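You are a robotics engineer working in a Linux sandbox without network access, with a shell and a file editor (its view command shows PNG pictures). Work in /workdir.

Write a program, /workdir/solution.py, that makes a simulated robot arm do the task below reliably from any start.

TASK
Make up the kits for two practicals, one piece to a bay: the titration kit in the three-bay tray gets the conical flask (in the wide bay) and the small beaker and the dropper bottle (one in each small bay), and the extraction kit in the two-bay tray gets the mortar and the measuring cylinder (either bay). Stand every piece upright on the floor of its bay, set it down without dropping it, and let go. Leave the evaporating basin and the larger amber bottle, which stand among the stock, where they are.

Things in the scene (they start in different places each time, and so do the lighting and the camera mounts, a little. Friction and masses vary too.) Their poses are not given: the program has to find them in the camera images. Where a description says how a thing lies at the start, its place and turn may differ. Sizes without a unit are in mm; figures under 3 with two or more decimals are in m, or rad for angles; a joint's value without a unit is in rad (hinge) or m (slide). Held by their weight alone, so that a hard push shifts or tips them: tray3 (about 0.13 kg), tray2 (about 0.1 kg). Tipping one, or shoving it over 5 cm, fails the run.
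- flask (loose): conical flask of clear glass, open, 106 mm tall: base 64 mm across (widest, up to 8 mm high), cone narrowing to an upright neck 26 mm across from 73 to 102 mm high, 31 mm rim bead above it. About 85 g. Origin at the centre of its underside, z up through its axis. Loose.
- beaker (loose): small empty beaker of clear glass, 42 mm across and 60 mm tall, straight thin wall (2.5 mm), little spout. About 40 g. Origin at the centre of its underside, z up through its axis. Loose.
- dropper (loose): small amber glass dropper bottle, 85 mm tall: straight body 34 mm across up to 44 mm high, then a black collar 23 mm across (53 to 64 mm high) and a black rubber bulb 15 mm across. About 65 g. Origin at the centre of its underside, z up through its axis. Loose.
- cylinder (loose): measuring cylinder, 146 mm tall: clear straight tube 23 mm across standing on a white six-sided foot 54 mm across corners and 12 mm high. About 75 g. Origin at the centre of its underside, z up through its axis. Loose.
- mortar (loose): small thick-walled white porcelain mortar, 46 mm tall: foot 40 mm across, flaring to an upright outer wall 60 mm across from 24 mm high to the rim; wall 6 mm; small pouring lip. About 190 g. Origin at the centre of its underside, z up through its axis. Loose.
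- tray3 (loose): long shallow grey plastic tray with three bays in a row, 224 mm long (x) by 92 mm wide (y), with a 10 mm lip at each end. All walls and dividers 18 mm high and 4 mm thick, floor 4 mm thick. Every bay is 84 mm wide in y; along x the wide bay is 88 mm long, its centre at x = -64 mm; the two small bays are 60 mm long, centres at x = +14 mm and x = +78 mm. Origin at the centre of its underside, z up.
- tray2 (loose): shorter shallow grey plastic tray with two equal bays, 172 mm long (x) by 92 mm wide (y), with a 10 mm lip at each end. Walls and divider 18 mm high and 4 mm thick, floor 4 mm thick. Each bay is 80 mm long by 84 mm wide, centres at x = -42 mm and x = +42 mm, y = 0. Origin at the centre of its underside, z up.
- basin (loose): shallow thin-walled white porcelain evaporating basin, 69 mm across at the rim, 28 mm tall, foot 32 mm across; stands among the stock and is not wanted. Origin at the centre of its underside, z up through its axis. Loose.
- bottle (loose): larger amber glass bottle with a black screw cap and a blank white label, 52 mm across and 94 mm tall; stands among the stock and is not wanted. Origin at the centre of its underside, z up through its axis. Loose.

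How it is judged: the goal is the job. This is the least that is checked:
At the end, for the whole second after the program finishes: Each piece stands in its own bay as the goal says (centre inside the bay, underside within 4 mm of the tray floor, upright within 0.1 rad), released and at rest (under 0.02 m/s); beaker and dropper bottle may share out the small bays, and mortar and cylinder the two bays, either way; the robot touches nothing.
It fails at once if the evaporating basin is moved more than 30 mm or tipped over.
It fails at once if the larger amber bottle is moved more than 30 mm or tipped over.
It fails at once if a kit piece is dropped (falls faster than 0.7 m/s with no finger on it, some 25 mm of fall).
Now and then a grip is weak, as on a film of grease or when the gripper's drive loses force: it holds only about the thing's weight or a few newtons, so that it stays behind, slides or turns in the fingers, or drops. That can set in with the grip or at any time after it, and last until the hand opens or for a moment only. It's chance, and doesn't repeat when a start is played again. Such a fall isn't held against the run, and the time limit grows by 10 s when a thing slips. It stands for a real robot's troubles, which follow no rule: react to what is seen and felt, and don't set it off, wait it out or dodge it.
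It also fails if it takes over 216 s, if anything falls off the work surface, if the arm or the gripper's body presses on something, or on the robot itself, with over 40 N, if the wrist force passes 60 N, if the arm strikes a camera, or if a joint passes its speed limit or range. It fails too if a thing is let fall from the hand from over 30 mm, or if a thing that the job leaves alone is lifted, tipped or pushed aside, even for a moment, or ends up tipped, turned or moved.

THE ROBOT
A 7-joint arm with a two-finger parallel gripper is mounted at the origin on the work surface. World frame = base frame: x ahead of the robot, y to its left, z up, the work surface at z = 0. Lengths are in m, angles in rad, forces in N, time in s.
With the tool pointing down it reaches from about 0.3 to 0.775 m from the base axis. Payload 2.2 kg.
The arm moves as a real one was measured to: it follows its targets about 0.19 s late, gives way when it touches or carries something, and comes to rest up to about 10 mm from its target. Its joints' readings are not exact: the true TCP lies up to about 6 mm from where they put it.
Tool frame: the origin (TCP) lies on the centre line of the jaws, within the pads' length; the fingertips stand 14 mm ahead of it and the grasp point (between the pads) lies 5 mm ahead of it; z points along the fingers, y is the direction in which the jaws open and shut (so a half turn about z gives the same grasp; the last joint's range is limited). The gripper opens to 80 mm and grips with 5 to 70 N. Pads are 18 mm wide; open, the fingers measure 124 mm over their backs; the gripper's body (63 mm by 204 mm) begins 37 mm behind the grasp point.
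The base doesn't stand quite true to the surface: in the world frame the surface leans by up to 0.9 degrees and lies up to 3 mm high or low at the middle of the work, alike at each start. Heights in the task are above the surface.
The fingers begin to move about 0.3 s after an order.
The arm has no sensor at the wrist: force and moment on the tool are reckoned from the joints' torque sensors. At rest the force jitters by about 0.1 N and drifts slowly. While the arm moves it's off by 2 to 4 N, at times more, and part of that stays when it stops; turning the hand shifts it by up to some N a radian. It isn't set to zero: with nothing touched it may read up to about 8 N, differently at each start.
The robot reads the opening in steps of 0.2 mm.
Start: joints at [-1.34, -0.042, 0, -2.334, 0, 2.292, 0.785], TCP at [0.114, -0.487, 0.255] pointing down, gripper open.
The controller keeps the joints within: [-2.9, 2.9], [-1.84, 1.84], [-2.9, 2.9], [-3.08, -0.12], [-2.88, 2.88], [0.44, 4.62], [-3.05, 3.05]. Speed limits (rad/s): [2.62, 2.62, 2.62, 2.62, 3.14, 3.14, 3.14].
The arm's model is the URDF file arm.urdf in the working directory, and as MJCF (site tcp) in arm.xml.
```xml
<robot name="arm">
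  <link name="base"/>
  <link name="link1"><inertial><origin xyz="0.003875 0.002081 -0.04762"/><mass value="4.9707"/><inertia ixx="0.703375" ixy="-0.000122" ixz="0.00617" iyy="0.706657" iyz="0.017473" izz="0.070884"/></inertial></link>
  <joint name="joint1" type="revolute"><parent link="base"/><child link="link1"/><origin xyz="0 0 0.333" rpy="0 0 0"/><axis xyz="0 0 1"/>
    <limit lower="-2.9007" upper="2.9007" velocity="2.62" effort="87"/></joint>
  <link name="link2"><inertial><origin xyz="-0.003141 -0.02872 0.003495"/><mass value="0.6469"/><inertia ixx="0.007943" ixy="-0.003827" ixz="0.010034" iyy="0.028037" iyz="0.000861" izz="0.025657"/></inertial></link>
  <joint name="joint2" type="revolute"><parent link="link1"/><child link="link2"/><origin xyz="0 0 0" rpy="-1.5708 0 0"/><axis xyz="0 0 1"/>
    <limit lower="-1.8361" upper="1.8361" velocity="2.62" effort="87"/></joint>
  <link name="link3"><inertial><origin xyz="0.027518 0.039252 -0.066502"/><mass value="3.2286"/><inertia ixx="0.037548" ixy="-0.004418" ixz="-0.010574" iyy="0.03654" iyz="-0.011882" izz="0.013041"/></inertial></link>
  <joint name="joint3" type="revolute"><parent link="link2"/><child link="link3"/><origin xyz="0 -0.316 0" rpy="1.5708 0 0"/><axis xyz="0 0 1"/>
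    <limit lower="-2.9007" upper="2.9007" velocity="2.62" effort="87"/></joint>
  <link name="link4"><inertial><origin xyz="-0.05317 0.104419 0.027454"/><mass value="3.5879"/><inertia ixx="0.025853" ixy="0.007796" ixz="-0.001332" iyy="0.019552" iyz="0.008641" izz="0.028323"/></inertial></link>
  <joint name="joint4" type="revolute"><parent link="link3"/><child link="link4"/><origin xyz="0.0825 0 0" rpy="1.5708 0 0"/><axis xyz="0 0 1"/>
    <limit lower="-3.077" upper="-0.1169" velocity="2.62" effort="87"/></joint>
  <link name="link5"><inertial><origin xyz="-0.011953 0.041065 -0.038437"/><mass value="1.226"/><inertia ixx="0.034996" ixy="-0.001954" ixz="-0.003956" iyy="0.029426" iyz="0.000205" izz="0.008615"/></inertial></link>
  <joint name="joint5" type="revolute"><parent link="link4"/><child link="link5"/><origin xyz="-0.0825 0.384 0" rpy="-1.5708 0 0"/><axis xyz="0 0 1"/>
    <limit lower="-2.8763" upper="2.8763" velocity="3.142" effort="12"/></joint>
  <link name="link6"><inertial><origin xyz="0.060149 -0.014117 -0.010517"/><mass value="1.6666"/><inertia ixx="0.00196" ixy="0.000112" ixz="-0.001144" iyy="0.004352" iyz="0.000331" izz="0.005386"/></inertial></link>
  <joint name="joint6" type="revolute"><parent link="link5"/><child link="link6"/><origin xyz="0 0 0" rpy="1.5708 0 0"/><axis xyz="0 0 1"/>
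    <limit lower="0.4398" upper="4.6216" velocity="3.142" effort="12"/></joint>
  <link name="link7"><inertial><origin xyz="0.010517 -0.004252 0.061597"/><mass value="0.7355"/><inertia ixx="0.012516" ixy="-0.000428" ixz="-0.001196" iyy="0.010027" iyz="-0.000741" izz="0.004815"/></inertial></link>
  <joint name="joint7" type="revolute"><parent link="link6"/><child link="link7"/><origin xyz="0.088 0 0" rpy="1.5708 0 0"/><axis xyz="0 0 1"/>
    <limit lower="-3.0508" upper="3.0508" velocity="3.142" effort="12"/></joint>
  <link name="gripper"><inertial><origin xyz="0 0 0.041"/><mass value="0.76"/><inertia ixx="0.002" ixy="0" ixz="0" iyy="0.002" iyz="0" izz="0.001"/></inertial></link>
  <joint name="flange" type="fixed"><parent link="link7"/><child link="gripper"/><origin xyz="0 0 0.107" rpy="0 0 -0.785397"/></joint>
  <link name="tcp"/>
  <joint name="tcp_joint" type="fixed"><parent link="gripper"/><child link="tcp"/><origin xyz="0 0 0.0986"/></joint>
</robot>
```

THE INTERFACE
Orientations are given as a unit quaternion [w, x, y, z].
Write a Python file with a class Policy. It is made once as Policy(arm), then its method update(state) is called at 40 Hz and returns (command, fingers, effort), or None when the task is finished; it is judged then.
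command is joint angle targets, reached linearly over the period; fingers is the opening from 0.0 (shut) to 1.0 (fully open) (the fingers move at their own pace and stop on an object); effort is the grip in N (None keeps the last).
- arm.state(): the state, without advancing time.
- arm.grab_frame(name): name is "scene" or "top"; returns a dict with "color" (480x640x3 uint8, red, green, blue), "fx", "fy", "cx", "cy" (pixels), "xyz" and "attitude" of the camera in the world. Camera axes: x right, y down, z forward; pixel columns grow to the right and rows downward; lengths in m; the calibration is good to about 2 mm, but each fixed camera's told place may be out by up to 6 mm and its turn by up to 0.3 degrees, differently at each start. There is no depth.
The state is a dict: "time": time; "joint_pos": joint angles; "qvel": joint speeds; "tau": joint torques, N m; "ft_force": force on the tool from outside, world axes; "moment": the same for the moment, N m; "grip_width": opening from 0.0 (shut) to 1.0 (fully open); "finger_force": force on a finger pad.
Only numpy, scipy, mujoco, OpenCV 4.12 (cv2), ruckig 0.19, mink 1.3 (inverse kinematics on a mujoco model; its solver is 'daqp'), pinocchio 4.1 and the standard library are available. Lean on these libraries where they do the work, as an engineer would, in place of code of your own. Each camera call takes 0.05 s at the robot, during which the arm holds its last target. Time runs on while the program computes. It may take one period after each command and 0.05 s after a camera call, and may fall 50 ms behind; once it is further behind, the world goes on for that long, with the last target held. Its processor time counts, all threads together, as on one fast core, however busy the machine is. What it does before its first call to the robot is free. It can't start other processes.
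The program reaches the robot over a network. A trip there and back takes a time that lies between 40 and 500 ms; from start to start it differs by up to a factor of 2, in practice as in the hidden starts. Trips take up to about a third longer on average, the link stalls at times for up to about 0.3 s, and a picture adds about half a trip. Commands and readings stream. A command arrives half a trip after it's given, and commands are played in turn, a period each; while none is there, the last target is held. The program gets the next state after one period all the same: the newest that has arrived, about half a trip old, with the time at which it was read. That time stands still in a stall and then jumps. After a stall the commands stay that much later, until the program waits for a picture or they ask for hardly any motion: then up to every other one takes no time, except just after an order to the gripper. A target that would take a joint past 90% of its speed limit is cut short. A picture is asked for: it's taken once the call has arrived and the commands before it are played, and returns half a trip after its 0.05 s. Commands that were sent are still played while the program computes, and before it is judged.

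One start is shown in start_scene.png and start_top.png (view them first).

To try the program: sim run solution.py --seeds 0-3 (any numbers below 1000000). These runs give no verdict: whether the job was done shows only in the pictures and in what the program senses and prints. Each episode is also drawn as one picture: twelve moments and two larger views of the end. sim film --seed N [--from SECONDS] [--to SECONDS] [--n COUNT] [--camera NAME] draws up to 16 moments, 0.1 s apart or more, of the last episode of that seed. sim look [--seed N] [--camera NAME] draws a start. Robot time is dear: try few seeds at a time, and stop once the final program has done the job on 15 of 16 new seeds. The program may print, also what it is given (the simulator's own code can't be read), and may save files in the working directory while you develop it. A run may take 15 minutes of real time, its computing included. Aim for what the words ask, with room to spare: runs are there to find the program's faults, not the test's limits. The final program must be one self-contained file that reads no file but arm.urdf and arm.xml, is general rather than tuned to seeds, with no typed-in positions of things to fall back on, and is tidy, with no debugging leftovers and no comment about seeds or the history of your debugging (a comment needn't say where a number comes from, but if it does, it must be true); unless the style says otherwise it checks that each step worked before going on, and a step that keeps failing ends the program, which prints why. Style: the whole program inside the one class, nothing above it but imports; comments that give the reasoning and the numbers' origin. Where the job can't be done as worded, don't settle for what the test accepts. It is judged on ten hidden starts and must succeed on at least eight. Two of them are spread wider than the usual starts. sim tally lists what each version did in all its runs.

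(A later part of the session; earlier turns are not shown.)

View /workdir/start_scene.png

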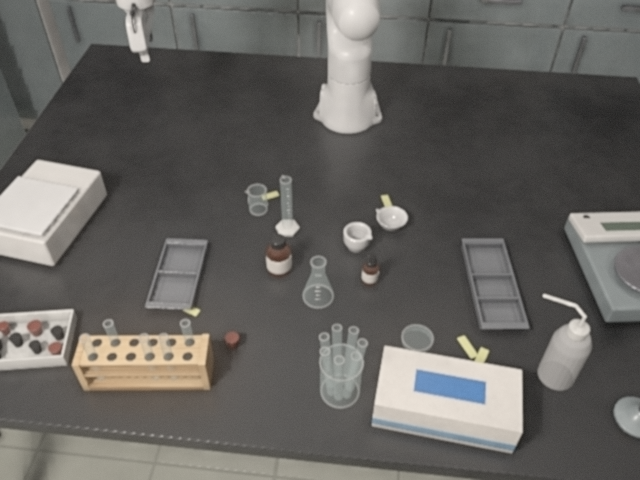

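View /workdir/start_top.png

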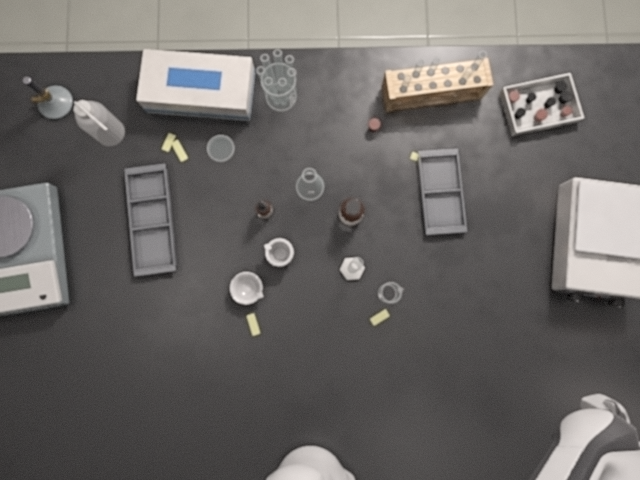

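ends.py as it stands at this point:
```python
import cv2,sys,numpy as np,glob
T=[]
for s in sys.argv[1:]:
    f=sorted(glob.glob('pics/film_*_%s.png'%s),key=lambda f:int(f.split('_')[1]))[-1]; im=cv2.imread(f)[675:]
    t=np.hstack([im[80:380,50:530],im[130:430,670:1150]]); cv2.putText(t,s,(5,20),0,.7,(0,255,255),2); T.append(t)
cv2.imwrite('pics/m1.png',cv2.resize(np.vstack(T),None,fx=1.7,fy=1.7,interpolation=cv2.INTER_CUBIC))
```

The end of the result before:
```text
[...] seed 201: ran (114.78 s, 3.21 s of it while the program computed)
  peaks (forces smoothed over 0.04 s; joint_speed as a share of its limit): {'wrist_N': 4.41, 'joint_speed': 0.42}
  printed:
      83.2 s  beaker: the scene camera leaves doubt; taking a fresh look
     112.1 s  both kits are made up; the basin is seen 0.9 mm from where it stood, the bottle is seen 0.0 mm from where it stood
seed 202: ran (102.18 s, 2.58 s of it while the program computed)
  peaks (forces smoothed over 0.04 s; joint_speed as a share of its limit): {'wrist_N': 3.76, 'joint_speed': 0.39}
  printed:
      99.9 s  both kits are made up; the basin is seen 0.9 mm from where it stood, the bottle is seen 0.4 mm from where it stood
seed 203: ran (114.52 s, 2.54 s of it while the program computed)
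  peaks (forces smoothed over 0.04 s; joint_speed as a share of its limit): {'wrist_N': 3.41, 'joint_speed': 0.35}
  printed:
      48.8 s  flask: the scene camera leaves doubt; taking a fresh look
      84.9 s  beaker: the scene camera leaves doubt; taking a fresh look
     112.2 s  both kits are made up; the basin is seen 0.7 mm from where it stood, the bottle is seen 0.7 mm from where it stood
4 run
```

```bash
cd /workdir && python ends.py 200 201 202 203; sim run solution.py --seeds 204-207 | grep -v "drawn\|stands in bay.* [0-4] mm"
```

View /workdir/pics/m1.png

```text
seed 204: ran (103.69 s, 2.1 s of it while the program computed)
  peaks (forces smoothed over 0.04 s; joint_speed as a share of its limit): {'wrist_N': 5.03, 'joint_speed': 0.32}
  printed:
      29.8 s  cylinder: stands in bay 1 of tray2, 7 mm from its middle
      97.1 s  beaker: the scene camera leaves doubt; taking a fresh look
     101.5 s  both kits are made up; the basin is seen 0.0 mm from where it stood, the bottle is seen 0.3 mm from where it stood
seed 205: ran (136.67 s, 4.18 s of it while the program computed)
  peaks (forces smoothed over 0.04 s; joint_speed as a share of its limit): {'wrist_N': 3.65, 'joint_speed': 0.35}
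  printed:
      32.1 s  cylinder: stands in bay 1 of tray2, 5 mm from its middle
      78.3 s  mortar: slipped out; taking a fresh look
     134.1 s  both kits are made up; the basin is seen 1.5 mm from where it stood, the bottle is seen 0.3 mm from where it stood
seed 206: ran (105.43 s, 2.6 s of it while the program computed)
  peaks (forces smoothed over 0.04 s; joint_speed as a share of its limit): {'wrist_N': 3.9, 'joint_speed': 0.35}
  printed:
      28.2 s  cylinder: stands in bay 1 of tray2, 5 mm from its middle
      63.8 s  dropper: stands in bay 3 of tray3, 7 mm from its middle
      98.8 s  mortar: stands in bay 2 of tray2, 5 mm from its middle
     103.3 s  both kits are made up; the basin is seen 0.0 mm from where it stood, the bottle is seen 0.3 mm from where it stood
seed 207: ran (118.51 s, 2.73 s of it while the program computed)
  peaks (forces smoothed over 0.04 s; joint_speed as a share of its limit): {'wrist_N': 5.28, 'joint_speed': 0.34}
  printed:
      92.2 s  mortar: stands in bay 2 of tray2, 5 mm from its middle
     116.1 s  both kits are made up; the basin is seen 1.3 mm from where it stood, the bottle is seen 0.4 mm from where it stood
4 run
```

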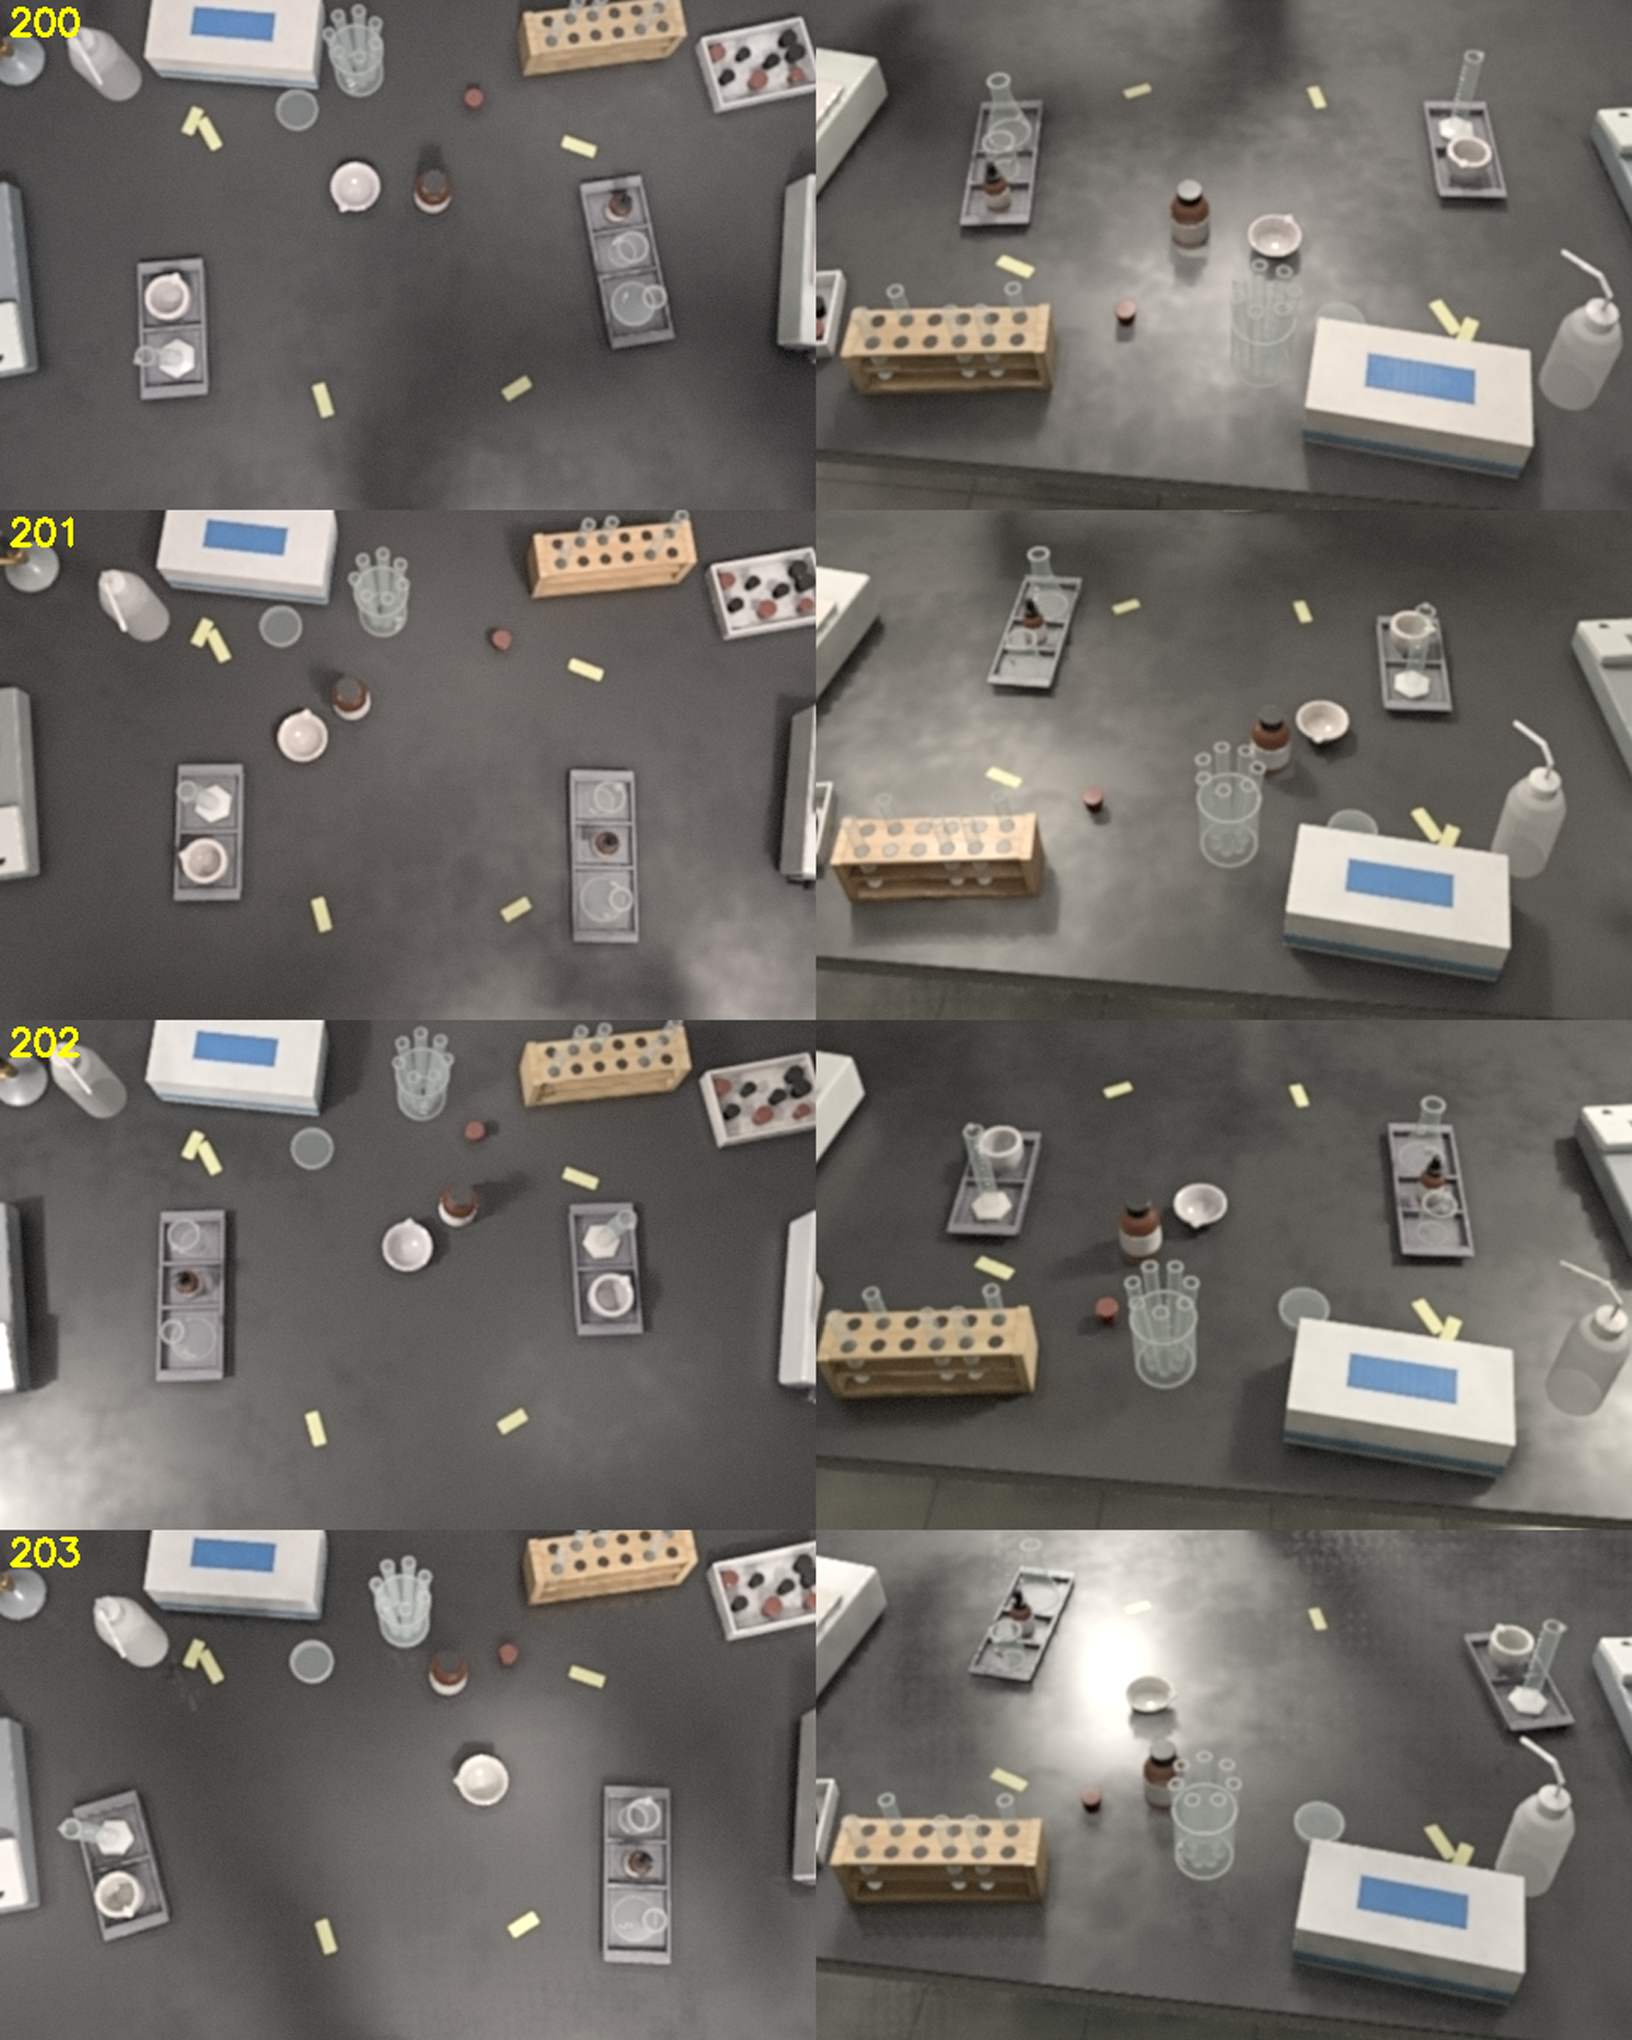

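```bash
cd /workdir && python ends.py 204 205 206 207; sim film --seed 205 --from 66 --to 78 --n 16 --camera scene
```

View /workdir/pics/m1.png

```text
picture: /workdir/pics/part_4_205.png
```

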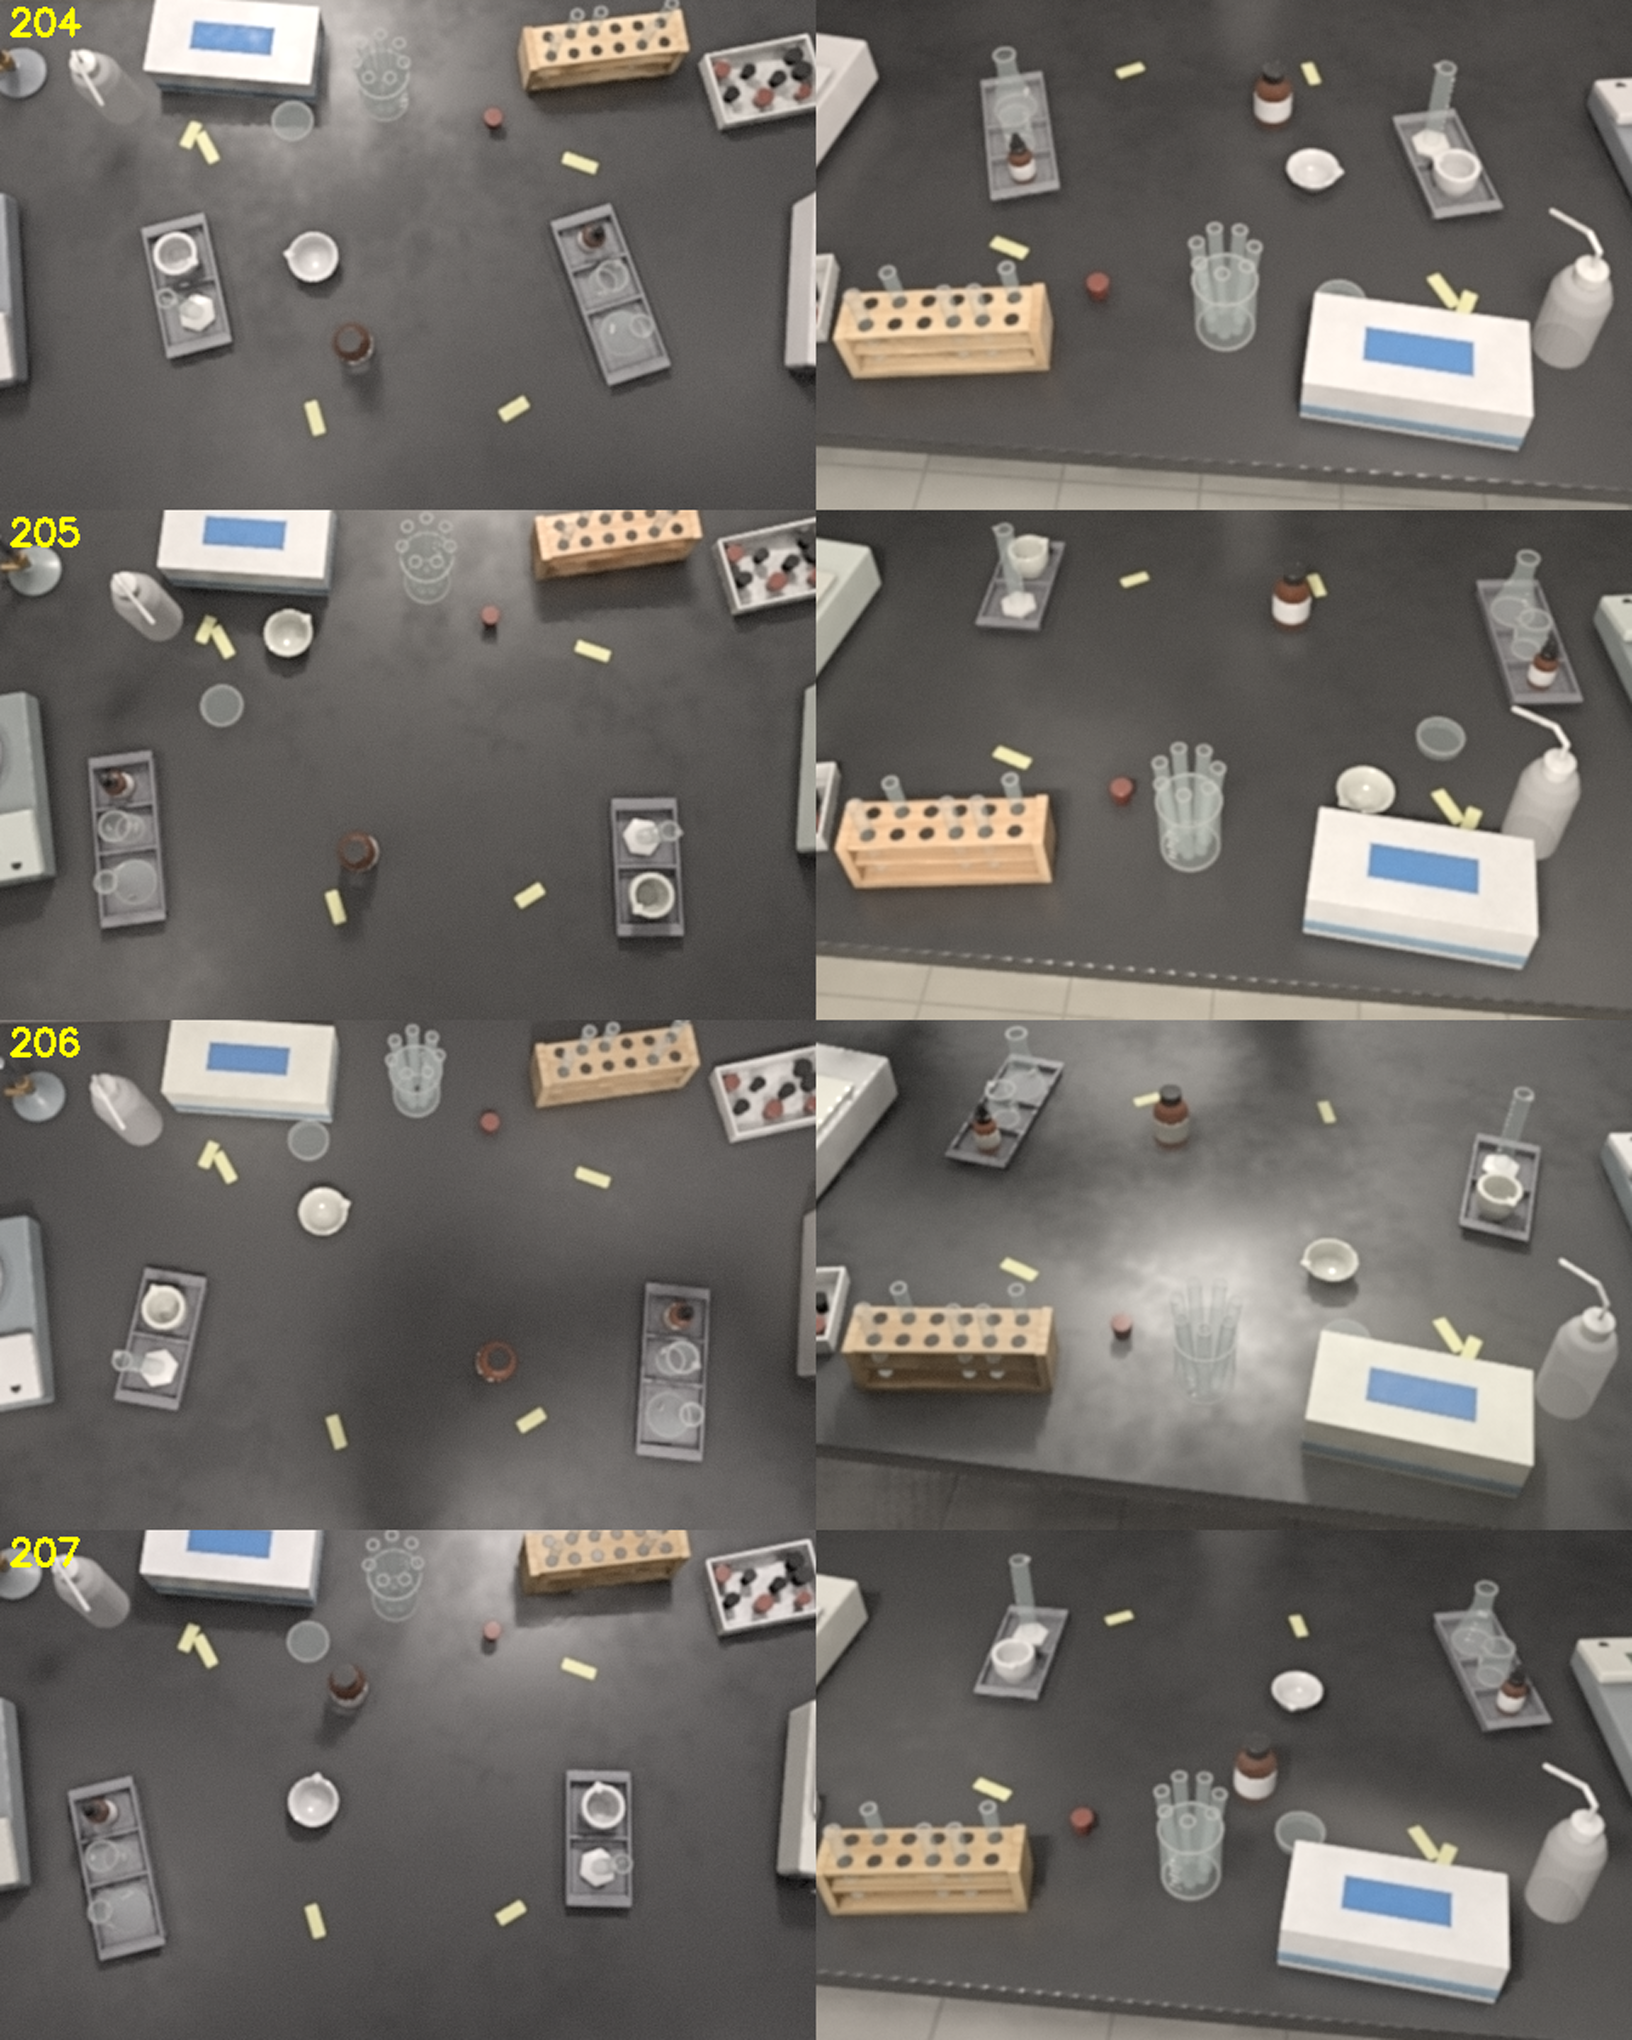

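View /workdir/pics/part_4_205.png

```bash
cd /workdir && sim look --seed 205 --camera top; sim run solution.py --seeds 208-211 | grep -v "drawn\|stands in bay.* [0-4] mm"
```

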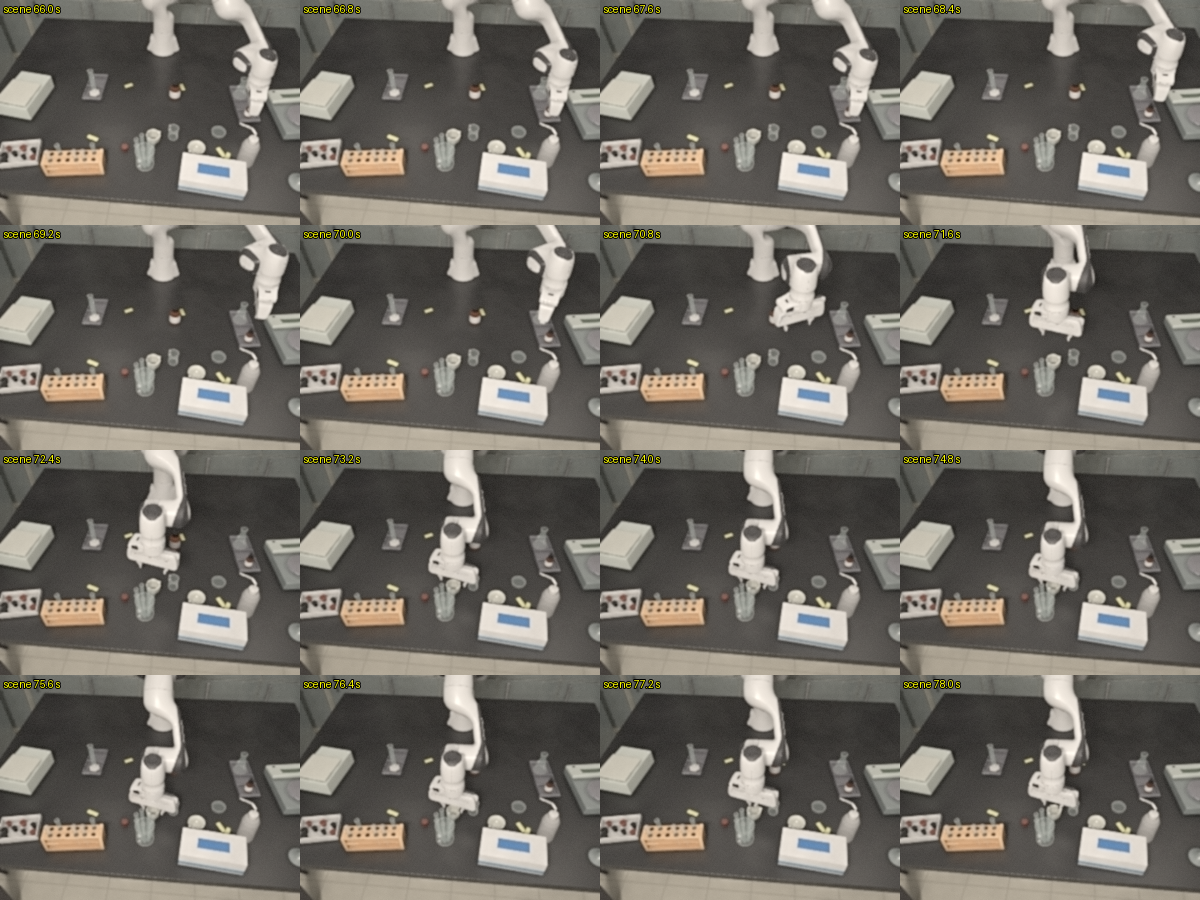

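```text
picture: /workdir/pics/look_2.png
seed 208: ran (103.92 s, 2.25 s of it while the program computed)
  peaks (forces smoothed over 0.04 s; joint_speed as a share of its limit): {'wrist_N': 8.66, 'joint_speed': 0.35}
  printed:
      24.1 s  cylinder: seems to have slid 5 mm in the fingers
      76.6 s  beaker: the scene camera leaves doubt; taking a fresh look
     101.8 s  both kits are made up; the basin is seen 0.4 mm from where it stood, the bottle is seen 0.4 mm from where it stood
seed 209: ran (103.54 s, 2.08 s of it while the program computed)
  peaks (forces smoothed over 0.04 s; joint_speed as a share of its limit): {'wrist_N': 5.15, 'joint_speed': 0.38}
  printed:
     101.4 s  both kits are made up; the basin is seen 0.0 mm from where it stood, the bottle is seen 0.3 mm from where it stood
seed 210: ran (108.23 s, 2.18 s of it while the program computed)
  peaks (forces smoothed over 0.04 s; joint_speed as a share of its limit): {'wrist_N': 3.86, 'joint_speed': 0.41}
  printed:
      22.1 s  cylinder: the grip went weak, so it was put down to be gripped anew
      85.0 s  mortar: stands in bay 1 of tray2, 6 mm from its middle
     105.9 s  both kits are made up; the basin is seen 0.3 mm from where it stood, the bottle is seen 0.6 mm from where it stood
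seed 211: ran (108.35 s, 2.37 s of it while the program computed)
  peaks (forces smoothed over 0.04 s; joint_speed as a share of its limit): {'wrist_N': 3.41, 'joint_speed': 0.42}
  printed:
      79.9 s  beaker: the scene camera leaves doubt; taking a fresh look
     101.8 s  mortar: stands in bay 2 of tray2, 6 mm from its middle
     106.1 s  both kits are made up; the basin is seen 0.3 mm from where it stood, the bottle is seen 0.4 mm from where it stood
4 run
```

View /workdir/pics/look_2.png

```bash
cd /workdir && python ends.py 208 209 210 211; sim run solution.py --seeds 212-215 | grep -v "drawn\|stands in bay.* [0-4] mm"
```

View /workdir/pics/m1.png

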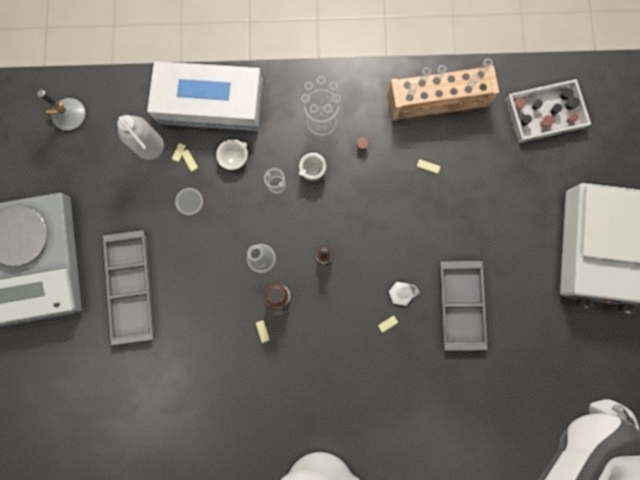

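```text
seed 212: ran (113.35 s, 2.53 s of it while the program computed)
  peaks (forces smoothed over 0.04 s; joint_speed as a share of its limit): {'wrist_N': 4.12, 'joint_speed': 0.36}
  printed:
     110.8 s  both kits are made up; the basin is seen 0.0 mm from where it stood, the bottle is seen 0.3 mm from where it stood
seed 213: ran (100.13 s, 3.19 s of it while the program computed)
  peaks (forces smoothed over 0.04 s; joint_speed as a share of its limit): {'wrist_N': 4.43, 'joint_speed': 0.33}
  printed:
      98.0 s  both kits are made up; the basin is seen 0.3 mm from where it stood, the bottle is seen 0.3 mm from where it stood
seed 214: ran (95.83 s, 2.59 s of it while the program computed)
  peaks (forces smoothed over 0.04 s; joint_speed as a share of its limit): {'wrist_N': 4.14, 'joint_speed': 0.37}
  printed:
      93.8 s  both kits are made up; the basin is seen 0.3 mm from where it stood, the bottle is seen 0.6 mm from where it stood
seed 215: ran (122.22 s, 2.98 s of it while the program computed)
  peaks (forces smoothed over 0.04 s; joint_speed as a share of its limit): {'wrist_N': 4.25, 'joint_speed': 0.34}
  printed:
     104.9 s  beaker: the grip went weak, so it was put down to be gripped anew
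     119.7 s  both kits are made up; the basin is seen 0.3 mm from where it stood, the bottle is seen 0.6 mm from where it stood
4 run
```

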